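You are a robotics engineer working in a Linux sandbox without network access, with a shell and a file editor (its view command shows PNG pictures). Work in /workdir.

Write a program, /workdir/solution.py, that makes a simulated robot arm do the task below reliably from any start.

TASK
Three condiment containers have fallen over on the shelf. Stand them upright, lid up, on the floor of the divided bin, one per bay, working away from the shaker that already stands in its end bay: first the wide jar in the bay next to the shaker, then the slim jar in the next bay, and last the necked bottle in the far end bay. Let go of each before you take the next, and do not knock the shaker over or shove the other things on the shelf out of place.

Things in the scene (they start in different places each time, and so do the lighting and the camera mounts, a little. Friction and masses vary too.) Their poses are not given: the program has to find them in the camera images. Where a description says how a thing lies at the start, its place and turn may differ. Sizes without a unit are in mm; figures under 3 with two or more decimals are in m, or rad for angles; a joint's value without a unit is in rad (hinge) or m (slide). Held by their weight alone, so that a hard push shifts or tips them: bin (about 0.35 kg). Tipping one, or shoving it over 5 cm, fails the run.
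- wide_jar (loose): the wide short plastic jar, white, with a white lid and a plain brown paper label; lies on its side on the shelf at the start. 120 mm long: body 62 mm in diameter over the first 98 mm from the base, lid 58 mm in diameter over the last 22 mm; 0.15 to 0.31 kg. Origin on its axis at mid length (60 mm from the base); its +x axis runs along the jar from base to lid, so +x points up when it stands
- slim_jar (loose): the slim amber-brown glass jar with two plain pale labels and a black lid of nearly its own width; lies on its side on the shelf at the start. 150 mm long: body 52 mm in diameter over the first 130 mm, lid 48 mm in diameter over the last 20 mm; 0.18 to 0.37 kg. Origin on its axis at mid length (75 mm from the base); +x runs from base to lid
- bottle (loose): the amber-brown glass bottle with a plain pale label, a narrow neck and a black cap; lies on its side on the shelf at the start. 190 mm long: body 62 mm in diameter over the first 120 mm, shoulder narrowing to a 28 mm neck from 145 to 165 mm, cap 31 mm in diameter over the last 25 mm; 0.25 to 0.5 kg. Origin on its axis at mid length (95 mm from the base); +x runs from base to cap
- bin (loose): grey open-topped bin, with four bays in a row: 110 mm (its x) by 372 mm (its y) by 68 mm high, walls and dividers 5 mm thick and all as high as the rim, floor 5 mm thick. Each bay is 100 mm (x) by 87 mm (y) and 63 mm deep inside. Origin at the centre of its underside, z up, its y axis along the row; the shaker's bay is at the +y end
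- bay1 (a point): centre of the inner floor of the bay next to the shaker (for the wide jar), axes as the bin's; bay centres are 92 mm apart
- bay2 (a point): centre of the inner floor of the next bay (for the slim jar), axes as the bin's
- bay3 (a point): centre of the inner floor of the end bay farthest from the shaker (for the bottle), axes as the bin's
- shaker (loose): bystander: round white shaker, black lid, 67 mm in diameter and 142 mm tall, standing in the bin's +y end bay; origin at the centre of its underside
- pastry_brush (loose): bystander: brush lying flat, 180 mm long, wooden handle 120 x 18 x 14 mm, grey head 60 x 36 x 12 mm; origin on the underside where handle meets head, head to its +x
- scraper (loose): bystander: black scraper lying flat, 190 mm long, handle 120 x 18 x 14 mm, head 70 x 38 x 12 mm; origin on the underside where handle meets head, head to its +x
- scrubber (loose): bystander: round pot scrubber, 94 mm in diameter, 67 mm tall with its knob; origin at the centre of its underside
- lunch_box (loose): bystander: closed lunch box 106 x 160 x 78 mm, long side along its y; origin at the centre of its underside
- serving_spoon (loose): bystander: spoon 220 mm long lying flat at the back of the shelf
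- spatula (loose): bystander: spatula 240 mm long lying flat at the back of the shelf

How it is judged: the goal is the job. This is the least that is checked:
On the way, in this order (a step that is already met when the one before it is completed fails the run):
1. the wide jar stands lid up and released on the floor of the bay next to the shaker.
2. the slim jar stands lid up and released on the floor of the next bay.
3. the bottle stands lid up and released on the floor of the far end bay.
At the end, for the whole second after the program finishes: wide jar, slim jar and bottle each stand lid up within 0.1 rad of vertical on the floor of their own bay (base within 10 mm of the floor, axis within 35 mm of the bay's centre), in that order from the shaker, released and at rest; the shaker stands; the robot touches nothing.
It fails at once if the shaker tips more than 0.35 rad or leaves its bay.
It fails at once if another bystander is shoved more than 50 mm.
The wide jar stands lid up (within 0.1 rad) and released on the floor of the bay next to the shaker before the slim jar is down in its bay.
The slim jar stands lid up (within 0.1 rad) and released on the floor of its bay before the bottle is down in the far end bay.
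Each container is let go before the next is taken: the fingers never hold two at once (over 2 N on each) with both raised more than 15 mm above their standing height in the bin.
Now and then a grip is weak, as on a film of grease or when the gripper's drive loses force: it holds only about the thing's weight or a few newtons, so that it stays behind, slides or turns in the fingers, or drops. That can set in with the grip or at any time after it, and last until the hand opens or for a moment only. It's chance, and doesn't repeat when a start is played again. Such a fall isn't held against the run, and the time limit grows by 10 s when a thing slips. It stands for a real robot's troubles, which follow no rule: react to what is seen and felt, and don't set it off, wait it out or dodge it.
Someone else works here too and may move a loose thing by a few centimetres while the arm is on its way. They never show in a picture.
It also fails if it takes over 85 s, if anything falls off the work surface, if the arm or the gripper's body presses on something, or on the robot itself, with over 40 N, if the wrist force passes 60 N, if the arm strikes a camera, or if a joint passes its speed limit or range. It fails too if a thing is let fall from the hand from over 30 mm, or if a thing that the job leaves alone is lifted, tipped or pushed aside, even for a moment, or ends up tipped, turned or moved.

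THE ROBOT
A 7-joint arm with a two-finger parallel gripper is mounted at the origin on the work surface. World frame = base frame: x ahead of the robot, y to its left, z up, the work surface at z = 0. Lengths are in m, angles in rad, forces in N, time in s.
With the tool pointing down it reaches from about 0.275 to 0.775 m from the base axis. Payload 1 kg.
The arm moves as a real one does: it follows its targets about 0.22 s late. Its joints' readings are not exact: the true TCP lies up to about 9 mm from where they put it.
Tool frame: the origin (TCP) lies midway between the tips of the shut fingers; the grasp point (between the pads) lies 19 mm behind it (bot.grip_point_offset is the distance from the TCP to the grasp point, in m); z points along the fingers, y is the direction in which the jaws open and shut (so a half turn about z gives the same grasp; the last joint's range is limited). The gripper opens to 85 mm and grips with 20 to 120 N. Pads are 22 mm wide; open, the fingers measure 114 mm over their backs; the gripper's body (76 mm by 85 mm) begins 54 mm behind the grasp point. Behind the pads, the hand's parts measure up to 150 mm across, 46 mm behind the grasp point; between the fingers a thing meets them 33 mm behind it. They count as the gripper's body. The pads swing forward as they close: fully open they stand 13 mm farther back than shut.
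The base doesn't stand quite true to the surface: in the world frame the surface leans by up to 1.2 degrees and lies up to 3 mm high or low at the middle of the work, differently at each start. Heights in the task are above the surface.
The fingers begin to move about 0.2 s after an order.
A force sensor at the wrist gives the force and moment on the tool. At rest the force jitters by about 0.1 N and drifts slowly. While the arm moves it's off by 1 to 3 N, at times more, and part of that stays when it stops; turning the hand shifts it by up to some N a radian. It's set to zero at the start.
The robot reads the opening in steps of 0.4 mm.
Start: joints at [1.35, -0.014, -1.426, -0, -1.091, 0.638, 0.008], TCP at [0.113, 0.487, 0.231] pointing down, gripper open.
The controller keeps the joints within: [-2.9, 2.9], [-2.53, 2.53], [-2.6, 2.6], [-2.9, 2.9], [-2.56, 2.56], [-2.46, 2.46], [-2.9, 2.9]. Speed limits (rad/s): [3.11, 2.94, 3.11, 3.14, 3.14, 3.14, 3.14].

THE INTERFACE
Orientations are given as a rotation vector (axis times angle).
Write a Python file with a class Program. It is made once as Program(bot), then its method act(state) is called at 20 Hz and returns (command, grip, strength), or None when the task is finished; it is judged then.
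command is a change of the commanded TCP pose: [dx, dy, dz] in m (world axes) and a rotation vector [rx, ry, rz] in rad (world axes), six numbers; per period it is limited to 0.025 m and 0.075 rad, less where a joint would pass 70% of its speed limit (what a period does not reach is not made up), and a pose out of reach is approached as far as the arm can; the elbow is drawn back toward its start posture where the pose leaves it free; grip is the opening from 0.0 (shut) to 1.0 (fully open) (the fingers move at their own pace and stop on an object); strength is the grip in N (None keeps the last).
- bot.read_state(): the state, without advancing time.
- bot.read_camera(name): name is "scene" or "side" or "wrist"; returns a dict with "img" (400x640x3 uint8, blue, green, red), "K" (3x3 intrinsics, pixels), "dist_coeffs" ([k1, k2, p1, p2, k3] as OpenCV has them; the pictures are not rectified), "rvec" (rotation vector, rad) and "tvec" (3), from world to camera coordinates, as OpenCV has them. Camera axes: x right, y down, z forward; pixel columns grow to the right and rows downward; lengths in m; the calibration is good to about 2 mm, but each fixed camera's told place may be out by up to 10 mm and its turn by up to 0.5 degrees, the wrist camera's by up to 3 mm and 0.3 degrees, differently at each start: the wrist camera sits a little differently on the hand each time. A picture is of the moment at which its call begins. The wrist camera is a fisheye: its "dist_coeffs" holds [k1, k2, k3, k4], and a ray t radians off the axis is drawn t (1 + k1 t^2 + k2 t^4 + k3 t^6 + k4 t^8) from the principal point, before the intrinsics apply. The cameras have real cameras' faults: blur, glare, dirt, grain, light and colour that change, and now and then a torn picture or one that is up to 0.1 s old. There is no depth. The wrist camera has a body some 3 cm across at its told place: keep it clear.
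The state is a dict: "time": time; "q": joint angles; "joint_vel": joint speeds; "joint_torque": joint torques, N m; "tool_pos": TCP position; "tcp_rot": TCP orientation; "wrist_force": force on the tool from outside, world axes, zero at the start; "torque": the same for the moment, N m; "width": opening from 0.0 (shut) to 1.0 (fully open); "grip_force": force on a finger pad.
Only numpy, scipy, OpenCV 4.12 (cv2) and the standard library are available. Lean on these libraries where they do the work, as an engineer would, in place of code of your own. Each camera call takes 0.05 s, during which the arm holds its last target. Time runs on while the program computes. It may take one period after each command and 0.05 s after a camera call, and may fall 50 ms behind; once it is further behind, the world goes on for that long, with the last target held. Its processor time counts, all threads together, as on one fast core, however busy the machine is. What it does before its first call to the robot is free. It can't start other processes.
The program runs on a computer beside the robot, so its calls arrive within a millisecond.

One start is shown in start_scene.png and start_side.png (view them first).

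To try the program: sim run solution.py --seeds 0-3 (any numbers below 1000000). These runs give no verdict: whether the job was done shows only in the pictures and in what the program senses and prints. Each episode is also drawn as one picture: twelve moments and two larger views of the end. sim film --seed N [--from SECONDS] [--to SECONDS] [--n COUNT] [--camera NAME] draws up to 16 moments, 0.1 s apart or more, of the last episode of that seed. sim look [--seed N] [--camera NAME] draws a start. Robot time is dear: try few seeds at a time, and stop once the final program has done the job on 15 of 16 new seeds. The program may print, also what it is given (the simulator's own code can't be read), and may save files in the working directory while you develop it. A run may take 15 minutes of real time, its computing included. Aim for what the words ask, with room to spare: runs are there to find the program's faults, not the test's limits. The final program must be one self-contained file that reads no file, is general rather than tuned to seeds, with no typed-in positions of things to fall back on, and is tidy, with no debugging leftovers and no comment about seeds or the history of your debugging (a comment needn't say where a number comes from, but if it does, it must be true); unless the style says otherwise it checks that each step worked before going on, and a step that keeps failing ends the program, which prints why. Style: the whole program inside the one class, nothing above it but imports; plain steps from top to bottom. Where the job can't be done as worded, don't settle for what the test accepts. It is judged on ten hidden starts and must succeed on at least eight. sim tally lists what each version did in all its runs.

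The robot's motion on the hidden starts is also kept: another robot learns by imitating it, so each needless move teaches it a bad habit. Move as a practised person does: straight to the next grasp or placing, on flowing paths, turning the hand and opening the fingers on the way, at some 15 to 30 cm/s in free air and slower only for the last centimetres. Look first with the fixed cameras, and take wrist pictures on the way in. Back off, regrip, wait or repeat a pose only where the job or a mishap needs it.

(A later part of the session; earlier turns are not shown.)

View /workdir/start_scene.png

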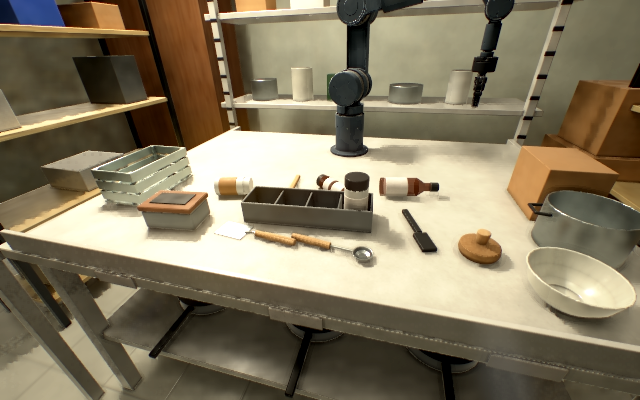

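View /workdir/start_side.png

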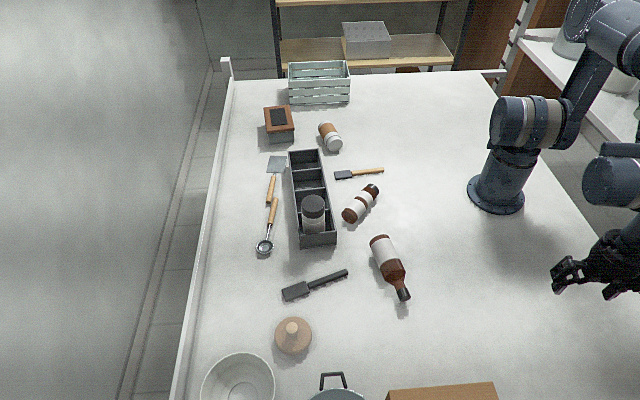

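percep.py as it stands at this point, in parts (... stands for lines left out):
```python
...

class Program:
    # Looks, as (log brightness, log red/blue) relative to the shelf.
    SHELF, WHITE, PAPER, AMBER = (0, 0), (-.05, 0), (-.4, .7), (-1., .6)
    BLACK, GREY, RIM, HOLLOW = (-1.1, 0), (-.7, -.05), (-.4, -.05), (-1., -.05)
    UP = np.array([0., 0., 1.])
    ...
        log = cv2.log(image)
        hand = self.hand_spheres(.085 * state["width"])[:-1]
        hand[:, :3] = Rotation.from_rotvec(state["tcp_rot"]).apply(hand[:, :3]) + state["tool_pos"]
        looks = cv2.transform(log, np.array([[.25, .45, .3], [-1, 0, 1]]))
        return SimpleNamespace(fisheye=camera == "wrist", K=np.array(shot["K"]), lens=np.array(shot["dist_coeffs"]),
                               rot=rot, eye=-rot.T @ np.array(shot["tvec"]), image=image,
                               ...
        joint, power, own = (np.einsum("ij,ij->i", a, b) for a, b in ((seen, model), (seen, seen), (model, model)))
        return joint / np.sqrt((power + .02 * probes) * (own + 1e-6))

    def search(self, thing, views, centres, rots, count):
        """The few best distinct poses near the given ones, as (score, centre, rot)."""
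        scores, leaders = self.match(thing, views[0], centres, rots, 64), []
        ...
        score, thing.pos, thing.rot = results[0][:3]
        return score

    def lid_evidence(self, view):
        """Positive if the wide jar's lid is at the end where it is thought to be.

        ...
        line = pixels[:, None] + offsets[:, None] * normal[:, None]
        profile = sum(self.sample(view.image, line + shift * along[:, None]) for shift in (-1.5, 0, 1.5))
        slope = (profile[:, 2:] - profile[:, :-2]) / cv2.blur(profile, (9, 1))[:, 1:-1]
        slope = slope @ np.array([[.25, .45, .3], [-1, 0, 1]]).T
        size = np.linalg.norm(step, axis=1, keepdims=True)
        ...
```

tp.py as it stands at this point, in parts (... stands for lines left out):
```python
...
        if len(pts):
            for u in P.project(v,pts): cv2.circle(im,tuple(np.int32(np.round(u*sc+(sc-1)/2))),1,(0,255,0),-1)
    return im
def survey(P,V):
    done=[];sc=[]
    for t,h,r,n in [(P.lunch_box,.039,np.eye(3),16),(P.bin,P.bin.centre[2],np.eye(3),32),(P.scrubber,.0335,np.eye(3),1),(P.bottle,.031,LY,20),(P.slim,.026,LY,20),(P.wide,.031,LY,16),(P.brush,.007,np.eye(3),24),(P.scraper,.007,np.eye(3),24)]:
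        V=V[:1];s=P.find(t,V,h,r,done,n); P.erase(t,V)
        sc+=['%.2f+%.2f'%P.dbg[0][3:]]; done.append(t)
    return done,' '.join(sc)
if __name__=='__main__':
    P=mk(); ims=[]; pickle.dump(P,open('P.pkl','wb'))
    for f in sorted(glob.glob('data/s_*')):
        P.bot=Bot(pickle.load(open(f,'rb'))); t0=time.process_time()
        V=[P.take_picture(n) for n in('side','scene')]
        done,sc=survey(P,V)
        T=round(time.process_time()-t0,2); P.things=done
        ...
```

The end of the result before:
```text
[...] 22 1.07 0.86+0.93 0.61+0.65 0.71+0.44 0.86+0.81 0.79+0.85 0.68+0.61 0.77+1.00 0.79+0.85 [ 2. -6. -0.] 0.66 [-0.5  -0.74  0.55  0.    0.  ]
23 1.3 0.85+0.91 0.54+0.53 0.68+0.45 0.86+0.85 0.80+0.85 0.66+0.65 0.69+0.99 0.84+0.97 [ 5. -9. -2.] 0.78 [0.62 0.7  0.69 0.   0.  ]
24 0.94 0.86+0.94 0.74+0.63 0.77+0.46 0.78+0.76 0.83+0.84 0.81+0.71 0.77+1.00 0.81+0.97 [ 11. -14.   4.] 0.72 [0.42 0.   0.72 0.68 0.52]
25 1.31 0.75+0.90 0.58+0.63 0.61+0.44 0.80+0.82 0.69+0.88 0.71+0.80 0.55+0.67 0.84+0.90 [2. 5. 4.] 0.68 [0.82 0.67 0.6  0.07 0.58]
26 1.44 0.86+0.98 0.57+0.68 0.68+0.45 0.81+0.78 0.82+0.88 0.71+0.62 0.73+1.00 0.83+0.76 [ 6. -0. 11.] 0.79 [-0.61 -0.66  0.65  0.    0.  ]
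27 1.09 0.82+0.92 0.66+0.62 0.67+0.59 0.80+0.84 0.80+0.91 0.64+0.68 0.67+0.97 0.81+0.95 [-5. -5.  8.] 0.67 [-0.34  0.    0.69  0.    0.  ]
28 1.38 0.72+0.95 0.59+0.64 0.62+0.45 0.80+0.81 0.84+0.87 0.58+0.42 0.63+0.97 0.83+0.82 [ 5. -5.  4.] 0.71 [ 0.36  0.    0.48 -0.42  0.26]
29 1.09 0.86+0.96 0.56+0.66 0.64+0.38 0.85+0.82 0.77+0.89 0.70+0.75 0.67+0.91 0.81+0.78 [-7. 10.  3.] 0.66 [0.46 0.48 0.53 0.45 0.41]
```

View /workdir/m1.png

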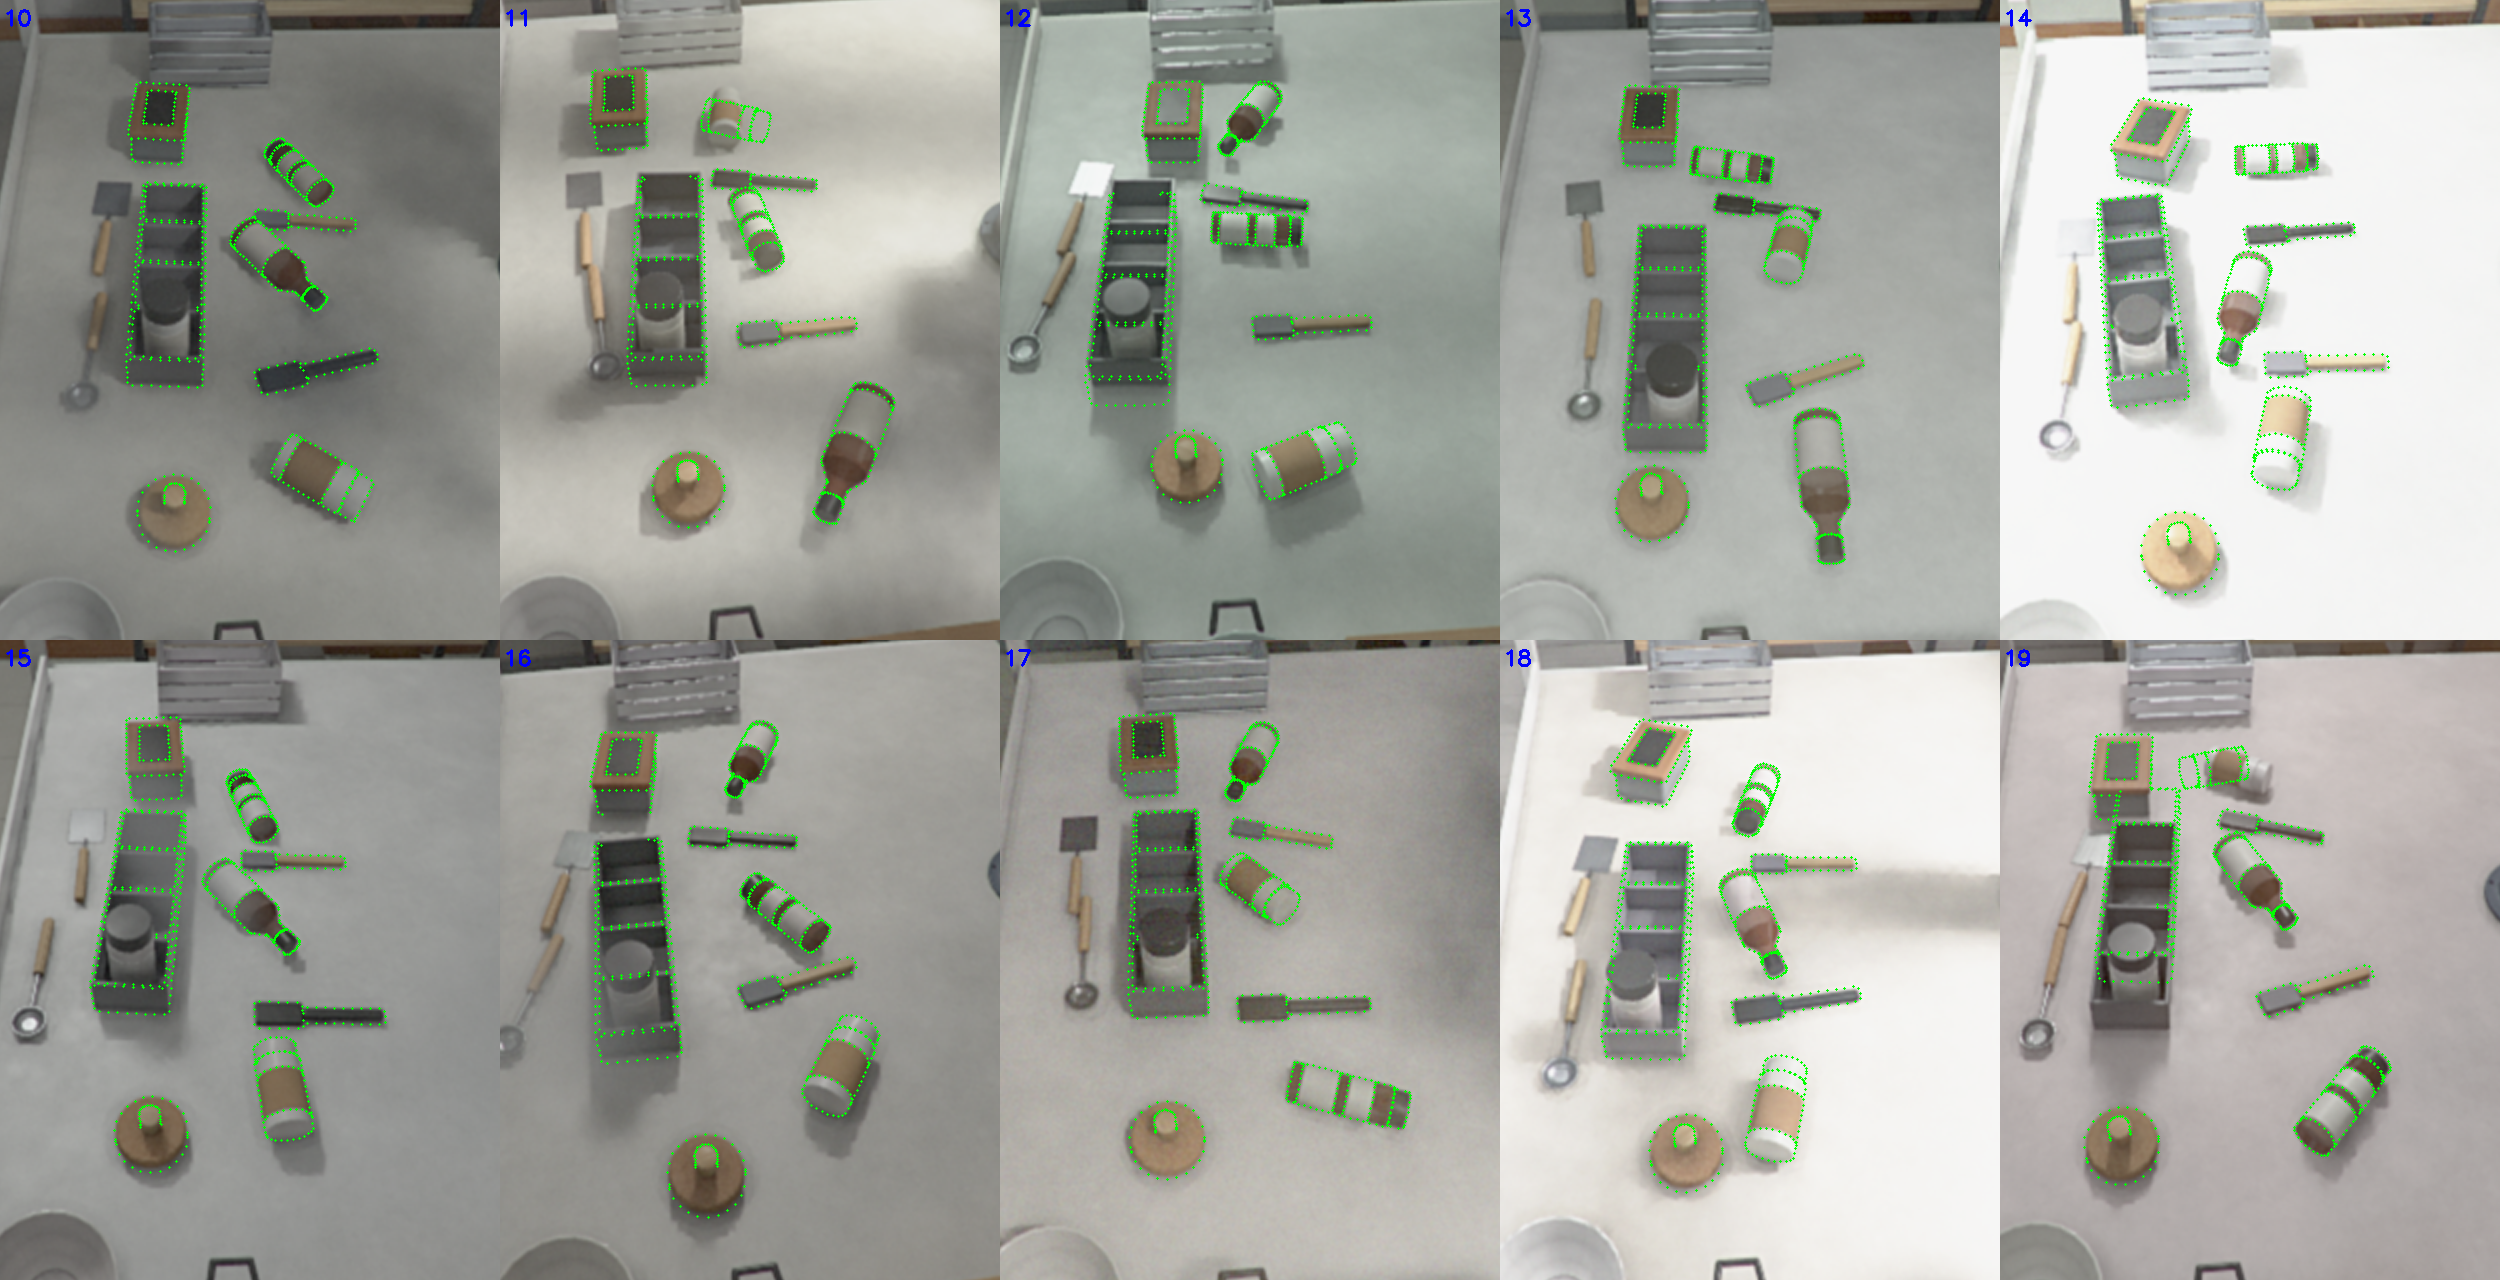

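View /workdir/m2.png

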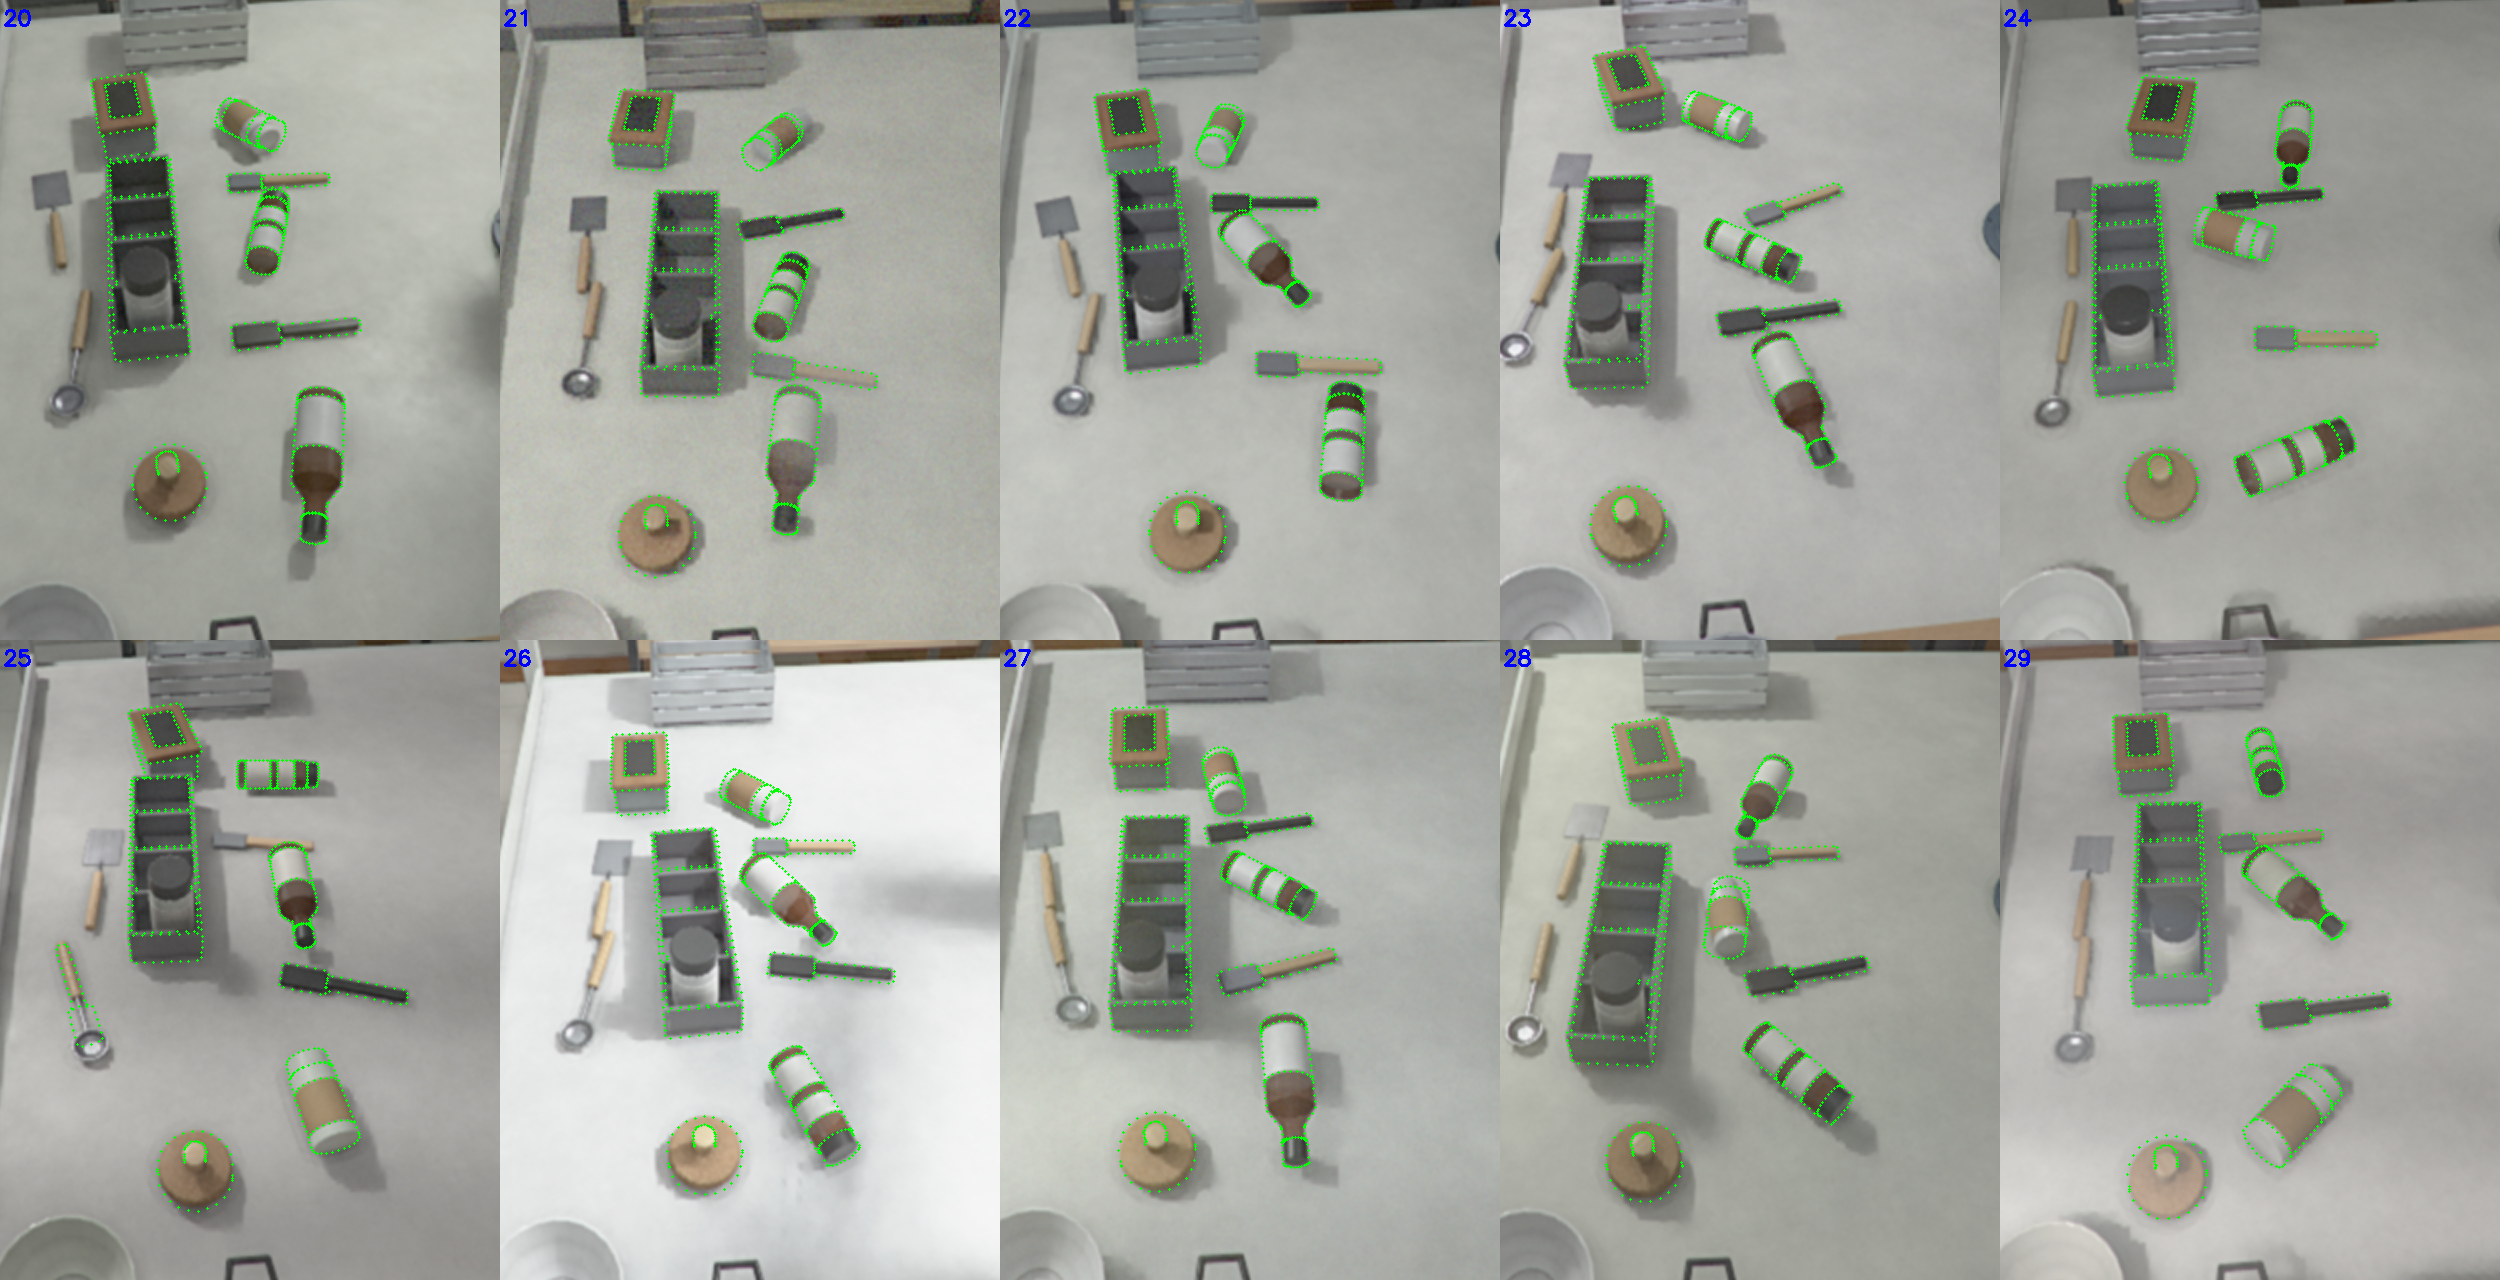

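```bash
cd /workdir; python3 - <<'E'
s=open('percep.py').read()
a=s.index("    def search("); b=s.index("    def lid_evidence(")
s=s[:a]+'''    def leaders(self, scores, centres, rots, count):
        """Indices of the best poses that differ from each other."""
        scores, found = scores.copy(), []
        while len(found) < count and scores.max() > -1:
            i = scores.argmax()
            found.append(i)
            near = np.flatnonzero(((centres - centres[i]) ** 2).sum(1) < .02 ** 2)
            scores[near[np.einsum("mij,ij->m", rots[near], rots[i]) > 2.85]] = -1
        return np.array(found)

    def search(self, thing, views, centres, rots, count):
        """The few best distinct poses near the given ones, as (score, centre, rot)."""
        scores, tries = self.match(thing, views[0], centres, rots, 64), 20
        for scale, keep in ((1, 6 * count), (.6, 3 * count), (.35, 2 * count)):
            best = np.repeat(self.leaders(scores, centres, rots, keep), tries)
            jitter = self.rng.normal(size=(len(best), 3)) * (.007, .007, .012 / thing.reach) * scale
            jitter[::tries] = 0
            centres = centres[best] + jitter * (1, 1, 0)
            rots = Rotation.from_rotvec(jitter * self.UP).as_matrix() @ rots[best]
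            scores = np.average([self.match(thing, view, centres, rots, self.PROBES) for view in views], 0,
                                (2, 1, 1)[:len(views)])
            best = scores.reshape(-1, tries).argmax(1) + np.arange(0, len(scores), tries)
            scores, centres, rots = scores[best], centres[best], rots[best]
        return [(scores[i], centres[i], rots[i]) for i in self.leaders(scores, centres, rots, count)
                if scores[i] > scores.max() - .12]

    def find(self, thing, views, height, rot, others, turns=16):
        """Search the whole work area for a thing that rests with its centre at the given height."""
        step = max(.014, thing.reach / 9)
        grid = np.mgrid[.2:.82:step, -.52:.52:step, height:height + 1][..., 0].transpose(1, 2, 0)
        seen = self.sample(cv2.blur(views[0].looks, (3, 3)), self.project(views[0], grid))
        seen -= np.median(seen, (0, 1))
        salient = seen[..., 1] > .22 if thing.looks[..., 1].std() > .03 else seen[..., 0] < -.3
        grid = grid[cv2.dilate(np.uint8(salient), cv2.getStructuringElement(cv2.MORPH_ELLIPSE, (5, 5))) > 0]
        rots = Rotation.from_rotvec(np.arange(turns)[:, None] * 2 * np.pi / turns * self.UP).as_matrix() @ rot
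        results = []
        for score, centre, thing.rot in self.search(thing, views, np.repeat(grid, turns, 0), np.tile(rots, (len(grid), 1, 1)), 5):
            thing.pos = centre - thing.rot @ thing.centre
            shares = []
            for view in views[::-1]:
                share, count, _ = self.fit(thing, [view], others, np.diag([.01, .01, .004, .005, .005, .15]) ** 2, (thing.reach / 10, thing.reach / 18, .003))
                shares.append((share, count + 1))
            share = np.average([s[0] for s in shares], weights=[s[1] for s in shares])
            results.append((score + share, thing.pos, thing.rot, score, share))
        results.sort(key=lambda r: -r[0])
        self.dbg = results
        score, thing.pos, thing.rot = results[0][:3]
        return score

'''+s[b:]
s=s.replace("[[.25, .45, .3], [-1, 0, 1]]","[[.25, .45, .3], [-1.7, 0, 1.7]]").replace("(-.4, .7), (-1., .6)","(-.4, 1.1), (-1., .9)")
open('percep.py','w').write(s)
s=open('tp.py').read()
a=s.index("def survey"); b=s.index("if __name__")
s=s[:a]+'''def survey(P,V):
    done=[];sc=[]
    for t,h,r,n in [(P.lunch_box,.039,np.eye(3),16),(P.bin,P.bin.centre[2],np.eye(3),32),(P.scrubber,.0335,np.eye(3),1),(P.bottle,.031,LY,20),(P.slim,.026,LY,20),(P.wide,.031,LY,16),(P.brush,.007,np.eye(3),24),(P.scraper,.007,np.eye(3),24)]:
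        s=P.find(t,V if t in (P.bin,P.wide) else V[:1],h,r,done,n)
        if t is P.bin:
            b0=P.bin.pos.copy(),P.bin.rot.copy(); q=P.fit(P.bin,V[1:],done,np.diag([.012,.012,.012,.005,.005,.02])**2,(.02,.012,.006,.003))
            sh=b0[0]-P.bin.pos; V[1].eye=V[1].eye+sh; P.bin.pos,P.bin.rot=b0
        P.erase(t,V)
        sc+=['%.2f+%.2f'%P.dbg[0][3:]]; done.append(t)
    return done,' '.join(sc)
'''+s[b:]
open('tp.py','w').write(s)
E
cat > bench.py <<'E'
from tp import *
from multiprocessing import Pool
def one(f):
    P.bot=Bot(pickle.load(open(f,'rb'))); res=[]
    for k in range(4):
        P.rng=np.random.default_rng(k); t0=time.process_time()
        V=[P.take_picture(n) for n in('side','scene')]
        done,sc=survey(P,V); P.things=done
        ev=[P.lid_evidence(v) for v in V]
        if sum(ev)<0: P.turn_end_for_end()
        res.append([np.r_[t.pos+t.rot@t.centre,(t.rot[:,2] if t.boxes is None else t.rot[:,0]*np.sign(t.rot[0,0]) if t is P.lunch_box else t.rot[:,0])*.05] for t in done])
    res=np.array(res); d=np.linalg.norm(res-np.median(res,0),axis=2).max(0)*1000
    im=draw(P,V[0],done)[130:770,440:940]; cv2.putText(im,f[-6:-4],(3,25),0,.7,(255,0,0),2)
    return '%s %.2f %s %s %s'%(f[-6:-4],time.process_time()-t0,sc,d.round().astype(int),np.round(ev,2)),im
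P=mk(); pickle.dump(P,open('P.pkl','wb'))
import multiprocessing as mp
with mp.get_context('fork').Pool(4) as p: r=p.map(one,sorted(glob.glob('data/s_*')))
for x in r: print(x[0])
ims=[x[1] for x in r]
for k in range(3): cv2.imwrite('m%d.png'%k,np.vstack([np.hstack(ims[k*10+i:k*10+i+5]) for i in (0,5)]))
E
export OMP_NUM_THREADS=1 OPENBLAS_NUM_THREADS=1; python3 bench.py
```

```text
init 10.347631931304932
00 0.93 0.87+0.78 0.58+0.60 0.82+0.42 0.77+0.81 0.72+0.87 0.80+0.64 0.82+1.00 0.83+0.88 [1 1 0 0 0 1 0 0] [0.2  0.66]
01 0.84 0.87+0.95 0.50+0.73 0.80+0.39 0.79+0.83 0.79+0.88 0.79+0.71 0.81+0.96 0.82+0.97 [0 0 0 0 2 1 1 0] [0.7  0.81]
02 0.90 0.87+0.85 0.64+0.64 0.87+0.42 0.84+0.84 0.85+0.85 0.67+0.58 0.86+0.95 0.70+0.86 [  1   1   0   0   2 105   2   4] [-0.74  0.  ]
03 0.83 0.87+0.79 0.54+0.65 0.79+0.41 0.75+0.83 0.75+0.83 0.78+0.74 0.78+1.00 0.83+0.92 [2 0 0 0 2 0 0 1] [0.49 0.3 ]
04 1.39 0.76+0.84 0.38+0.73 0.82+0.41 0.72+0.81 0.81+0.85 0.80+0.68 0.77+0.95 0.68+0.92 [1 2 2 1 0 1 0 1] [0.56 0.71]
05 0.73 0.86+0.86 0.60+0.58 0.83+0.45 0.79+0.69 0.72+0.77 0.83+0.58 0.77+1.00 0.80+0.90 [1 0 0 1 0 1 1 1] [-0.59 -0.14]
06 1.37 0.83+0.92 0.55+0.74 0.82+0.43 0.85+0.83 0.83+0.86 0.82+0.72 0.77+0.93 0.81+0.95 [1 1 0 0 0 1 1 1] [0.69 0.4 ]
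07 1.14 0.84+0.91 0.53+0.70 0.78+0.45 0.77+0.70 0.68+0.90 0.77+0.78 0.76+0.95 0.78+0.77 [1 0 0 0 1 0 1 1] [0.6 0. ]
08 1.26 0.85+0.97 0.58+0.74 0.75+0.42 0.73+0.78 0.64+0.92 0.76+0.71 0.68+0.88 0.73+0.92 [1 0 0 1 2 0 0 0] [0.73 0.76]
09 0.67 0.86+0.75 0.53+0.66 0.76+0.40 0.83+0.72 0.75+0.83 0.82+0.61 0.78+1.00 0.79+0.90 [1 0 0 0 0 1 1 1] [-0.2  -0.73]
10 1.02 0.86+0.98 0.54+0.69 0.79+0.40 0.84+0.84 0.80+0.84 0.74+0.77 0.74+1.00 0.78+0.92 [1 0 5 1 1 0 1 0] [ 0.72 -0.19]
11 1.38 0.85+0.99 0.32+0.58 0.76+0.41 0.85+0.84 0.65+0.85 0.72+0.65 0.76+0.95 0.76+0.90 [1 2 3 1 1 3 1 1] [ 0.31 -0.21]
12 0.93 0.63+0.72 0.37+0.73 0.73+0.45 0.81+0.79 0.73+0.92 0.68+0.79 0.73+0.98 0.73+0.67 [ 1  0  0  1  0  3  1 14] [0.72 0.68]
13 0.89 0.86+0.98 0.59+0.74 0.82+0.43 0.82+0.83 0.82+0.96 0.82+0.74 0.81+0.98 0.65+0.92 [0 0 0 0 1 1 0 1] [0.21 0.58]
14 0.84 0.83+0.93 0.57+0.73 0.77+0.37 0.83+0.84 0.75+0.88 0.81+0.63 0.68+0.91 0.80+0.75 [1 0 3 1 1 1 1 1] [-0.74 -0.38]
15 1.05 0.82+0.80 0.49+0.64 0.78+0.41 0.76+0.76 0.76+0.82 0.86+0.70 0.76+0.90 0.86+0.95 [1 1 0 0 1 0 1 1] [0.81 0.42]
16 1.24 0.81+0.98 0.37+0.67 0.79+0.42 0.83+0.80 0.83+0.84 0.79+0.78 0.69+0.93 0.76+0.95 [1 0 5 2 0 0 0 0] [0.72 0.67]
17 0.91 0.84+0.87 0.47+0.64 0.84+0.57 0.80+0.81 0.89+0.87 0.79+0.66 0.83+1.00 0.78+0.95 [2 2 1 2 1 2 0 0] [0.46 0.  ]
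18 1.19 0.84+0.88 0.42+0.55 0.80+0.40 0.82+0.82 0.81+0.86 0.72+0.74 0.74+0.95 0.78+0.80 [0 1 3 1 0 0 1 2] [0.73 0.72]
19 1.50 0.76+0.97 0.39+0.63 0.75+0.44 0.82+0.80 0.72+0.87 0.72+0.72 0.70+0.90 0.77+0.98 [1 2 5 1 0 1 0 2] [0.55 0.  ]
20 1.20 0.87+0.99 0.51+0.68 0.76+0.43 0.85+0.82 0.79+0.84 0.72+0.73 0.78+0.95 0.81+0.90 [1 1 0 0 1 1 3 0] [0.55 0.72]
21 1.08 0.85+0.90 0.53+0.68 0.80+0.44 0.74+0.81 0.78+0.85 0.76+0.80 0.61+0.96 0.84+0.96 [2 0 3 0 0 1 0 2] [ 0.36 -0.59]
22 1.04 0.89+0.93 0.53+0.63 0.78+0.42 0.87+0.83 0.78+0.85 0.78+0.59 0.79+1.00 0.76+0.79 [0 0 0 1 0 1 1 1] [-0.55 -0.6 ]
23 0.91 0.86+0.91 0.50+0.66 0.78+0.41 0.88+0.85 0.80+0.85 0.77+0.70 0.74+0.99 0.84+0.95 [1 1 5 0 4 6 1 1] [-0.3 -0.6]
24 0.73 0.89+0.92 0.63+0.62 0.83+0.42 0.77+0.76 0.85+0.84 0.85+0.74 0.84+0.98 0.81+0.97 [0 0 0 1 0 8 1 1] [0.48 0.  ]
25 1.29 0.80+0.90 0.52+0.65 0.75+0.43 0.80+0.82 0.70+0.91 0.82+0.72 0.66+0.62 0.84+0.90 [  2   0   0   0   1   0 224   0] [0.82 0.66]
26 1.28 0.88+0.99 0.50+0.75 0.74+0.37 0.82+0.83 0.82+0.89 0.77+0.67 0.80+1.00 0.82+0.79 [1 1 3 0 0 0 1 1] [0.67 0.44]
27 1.19 0.83+0.89 0.57+0.59 0.73+0.43 0.82+0.84 0.80+0.90 0.73+0.68 0.73+0.94 0.80+0.95 [1 0 2 0 0 1 0 2] [-0.36  0.  ]
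28 1.38 0.78+0.94 0.53+0.67 0.74+0.45 0.81+0.81 0.86+0.86 0.71+0.65 0.69+0.98 0.84+0.82 [0 0 5 0 0 2 1 1] [0.77 0.  ]
29 0.91 0.88+0.96 0.46+0.67 0.73+0.34 0.87+0.84 0.75+0.88 0.71+0.67 0.78+0.93 0.82+0.75 [1 0 1 0 2 1 3 0] [ 0.42 -0.21]
```

View /workdir/m1.png

```bash
cd /workdir; cat > crate.py <<'E'
from tp import *
P=pickle.load(open('P.pkl','rb'))
ims=[]
for f in sorted(glob.glob('data/s_*'))[:6]:
    P.bot=Bot(pickle.load(open(f,'rb'))); V=[P.take_picture(n) for n in('side','scene')]
    row=[]
    for v in V:
        im=draw(P,v,[],2)
        for z,col in((0,(0,0,255)),(.12,(255,0,0))):
            for y in(-.55,.55): cv2.polylines(im,[np.int32(2*P.project(v,np.c_[np.linspace(.2,.85,9),np.full(9,y),np.full(9,z)]))],False,col)
        row.append(im)
    ims.append(np.hstack([row[0][:,400:1100],row[1]]))
cv2.imwrite('m.png',np.vstack(ims[:2]))
E
python3 crate.py
```

View /workdir/m.png

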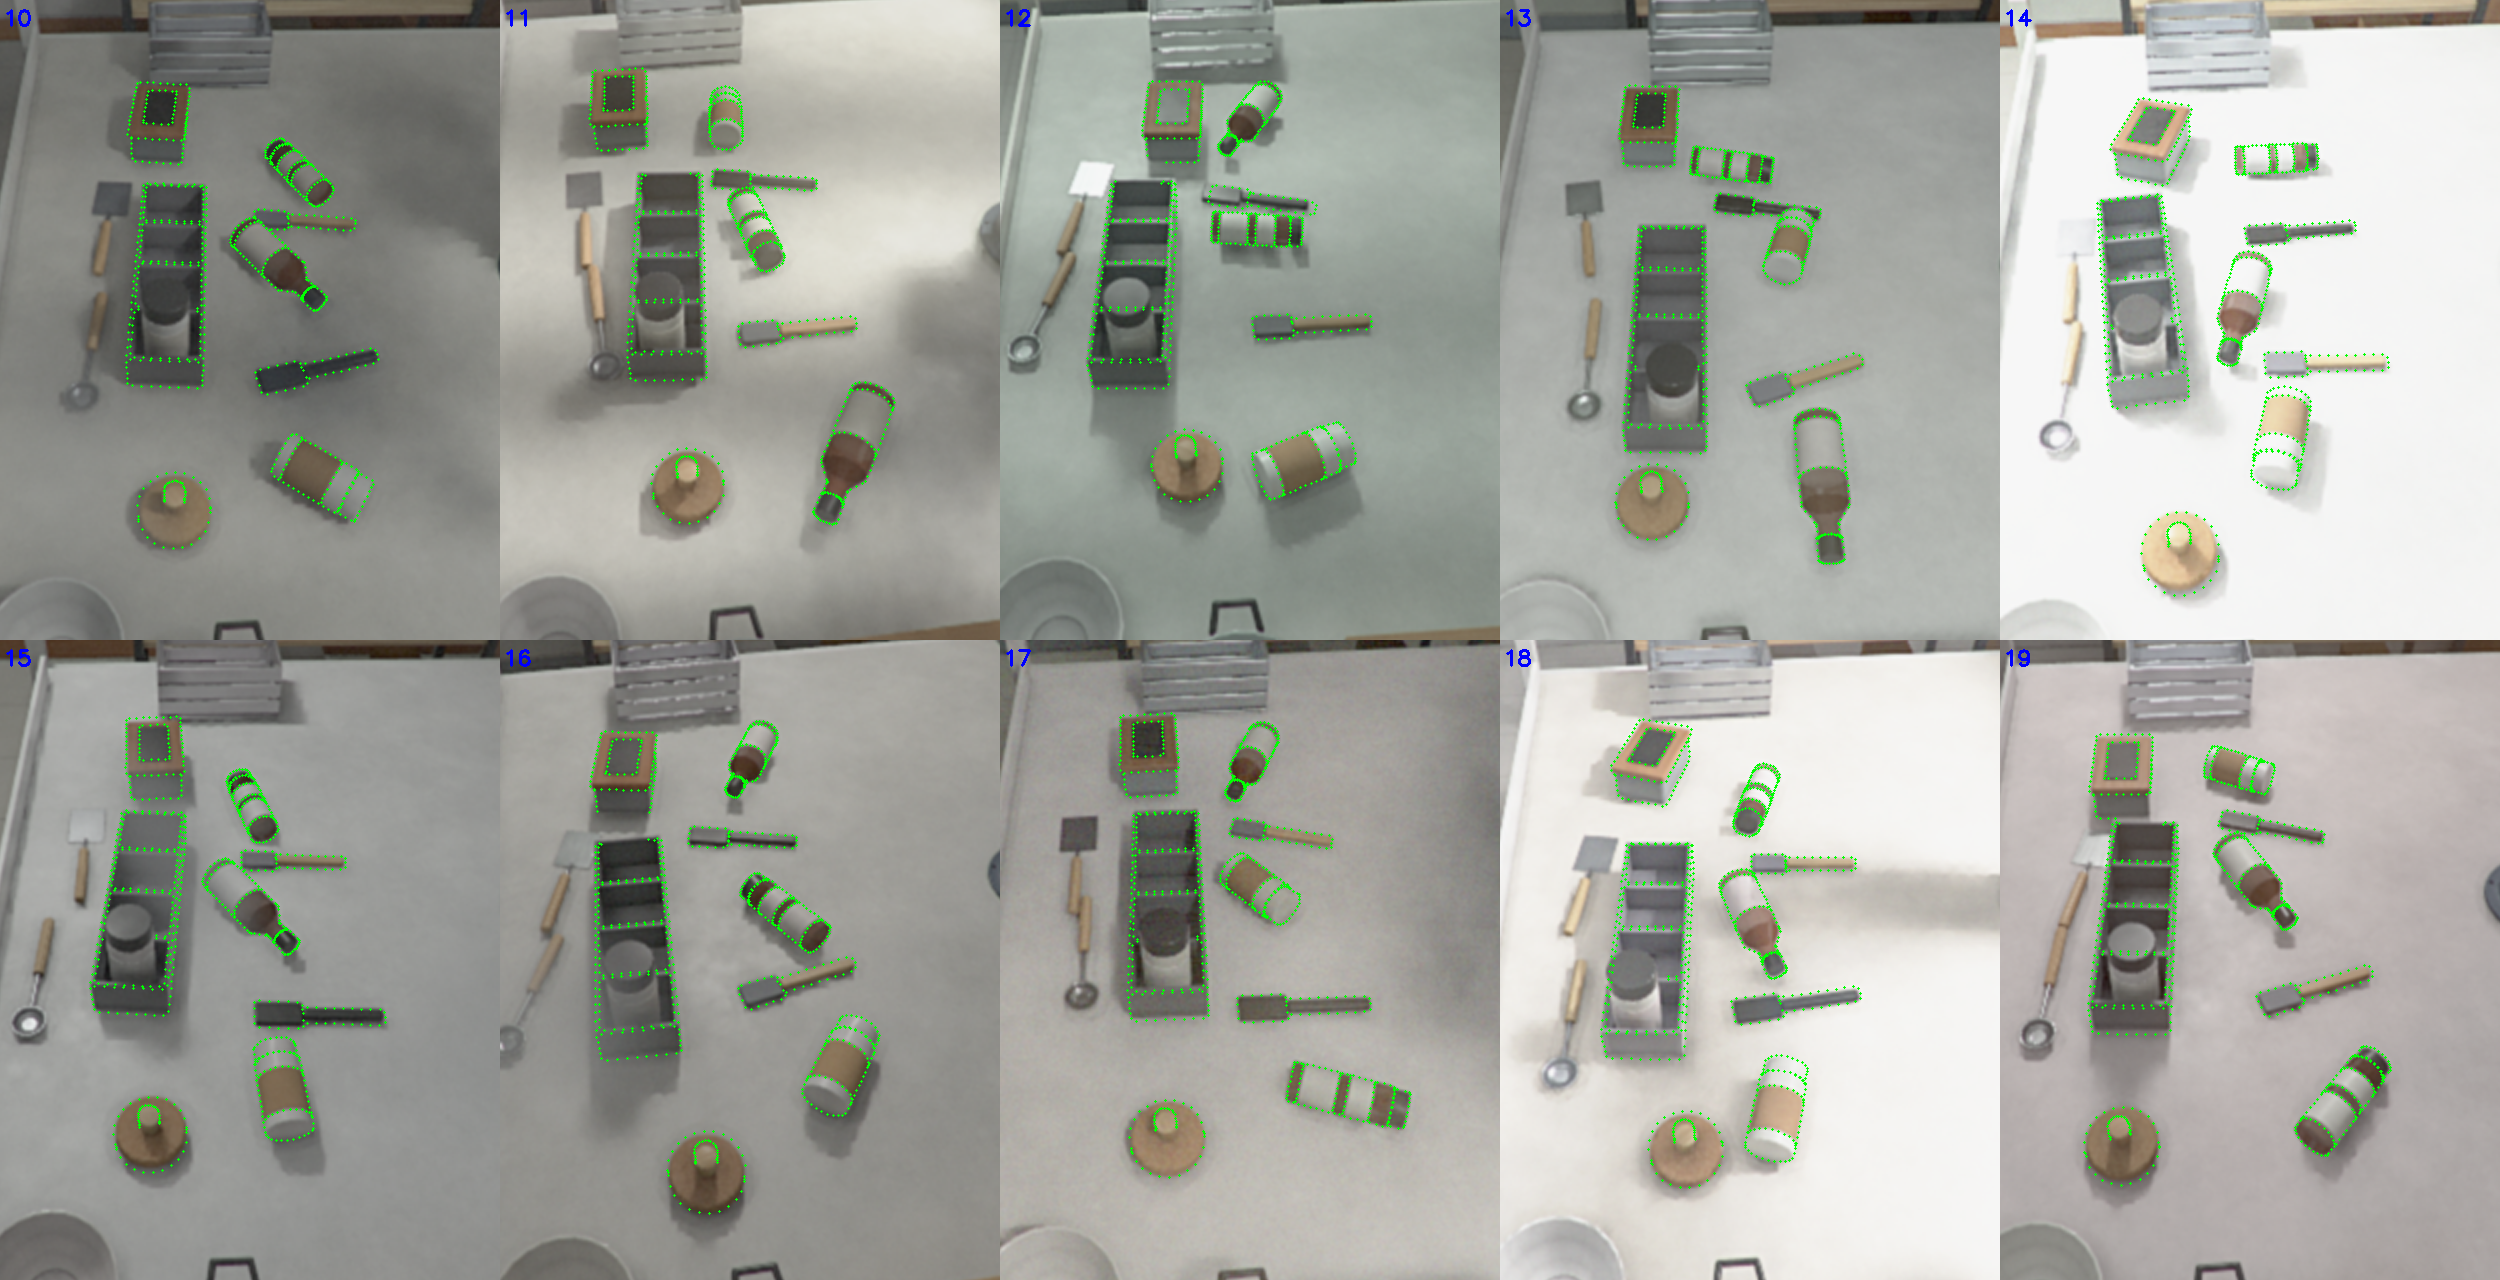

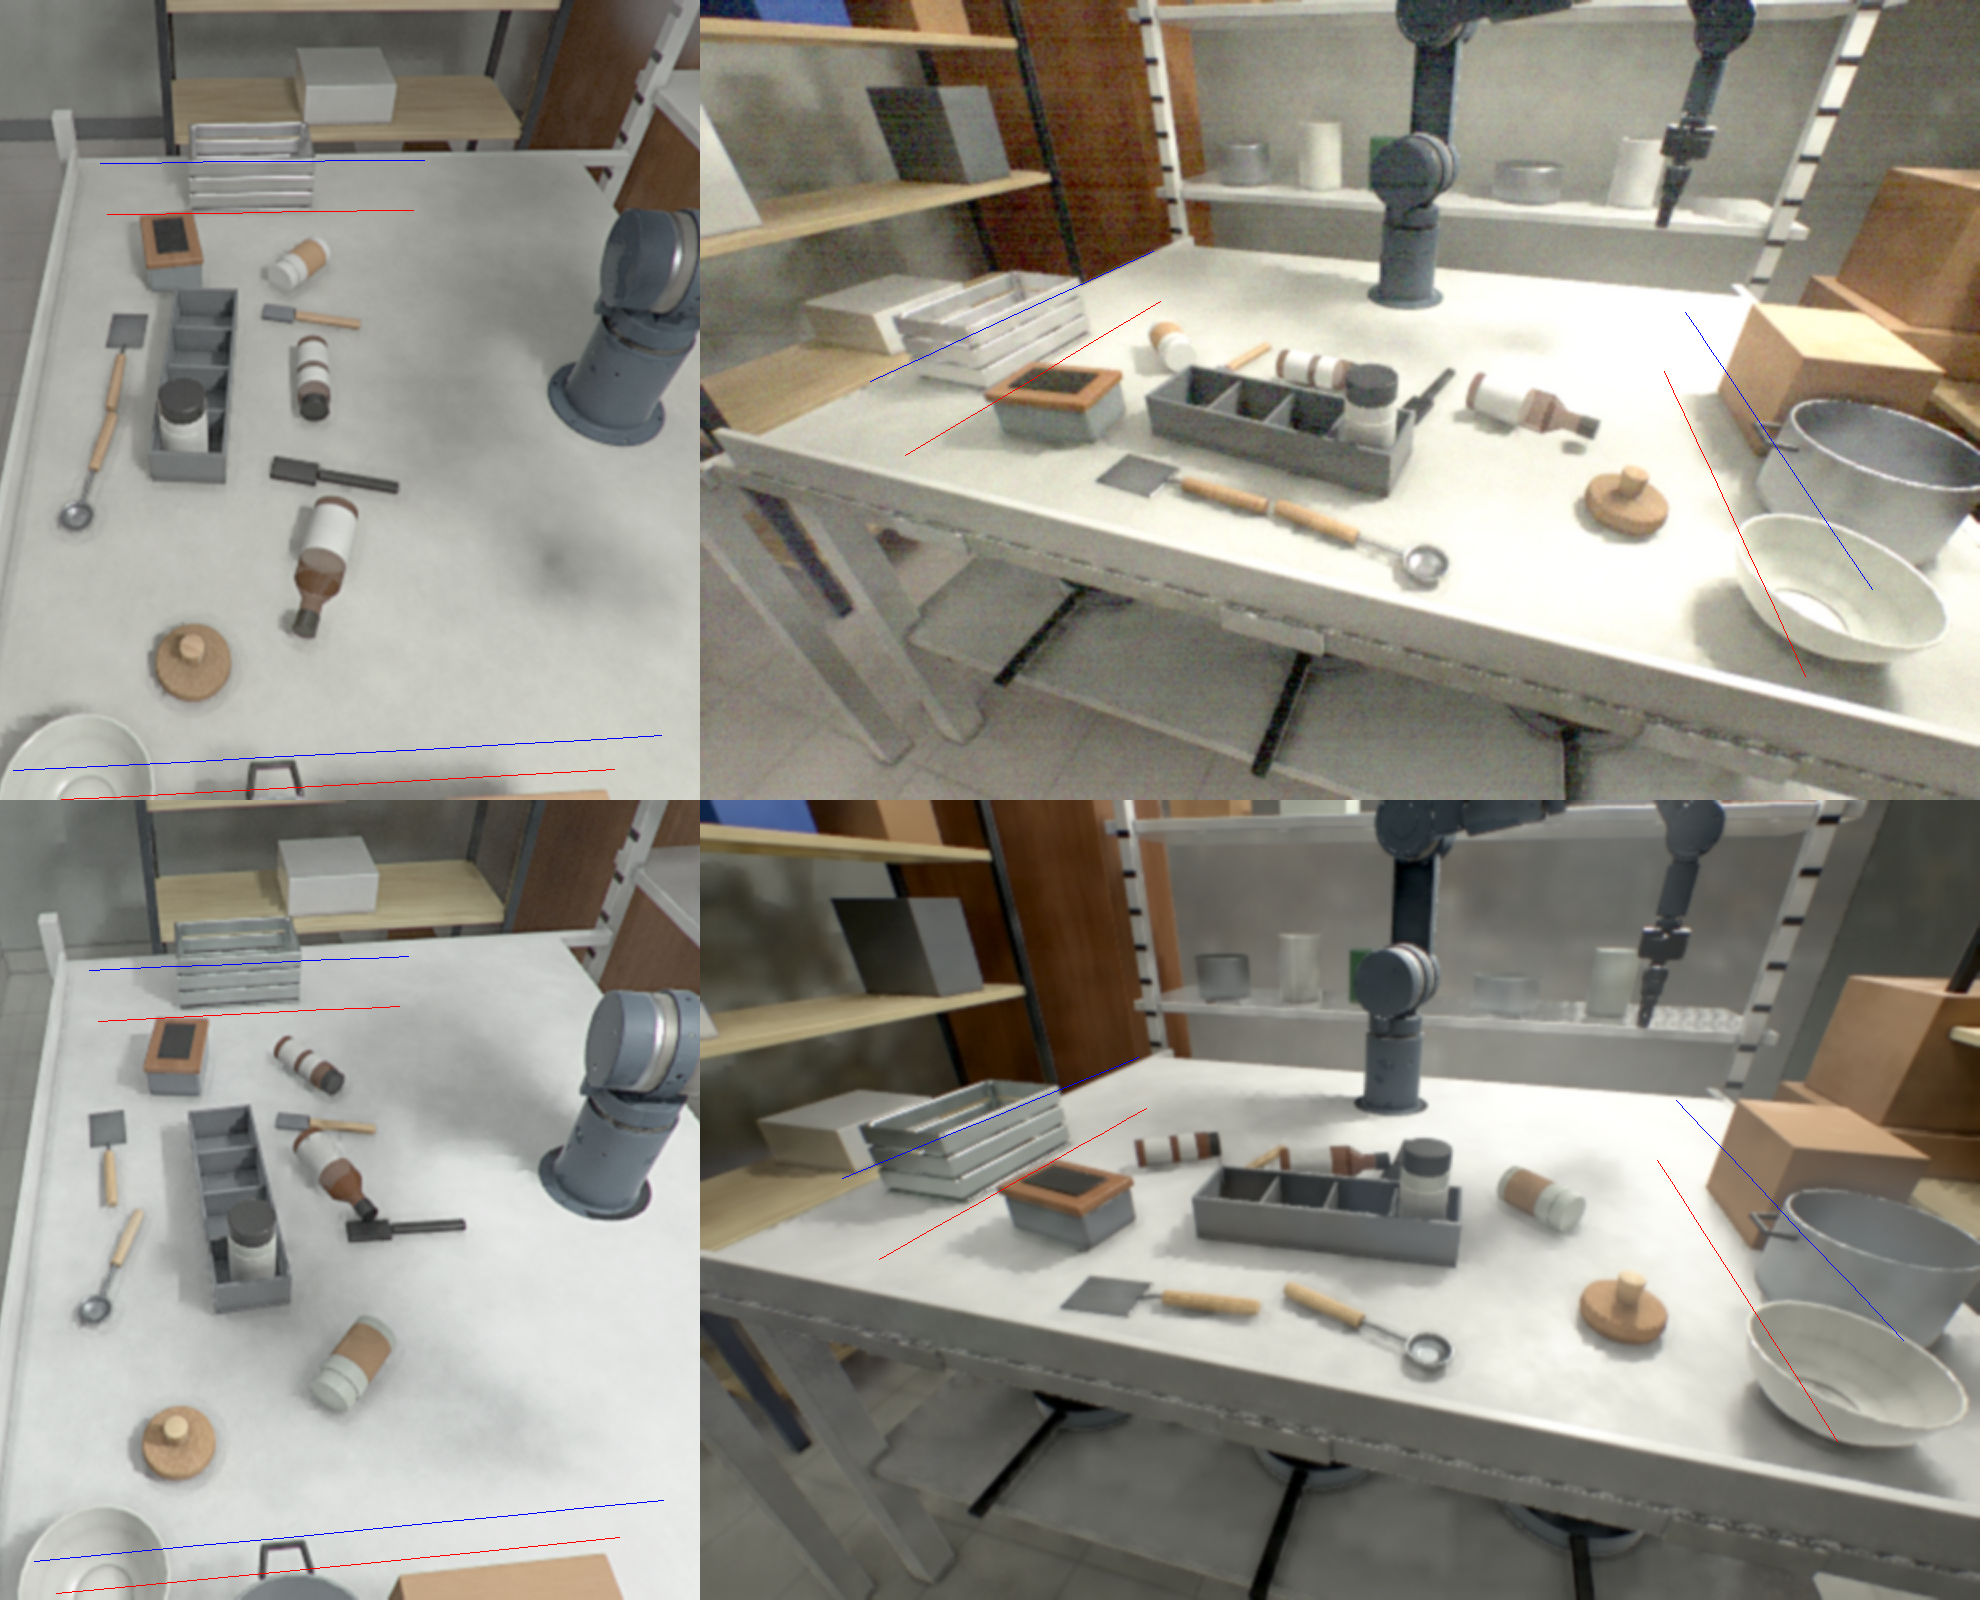

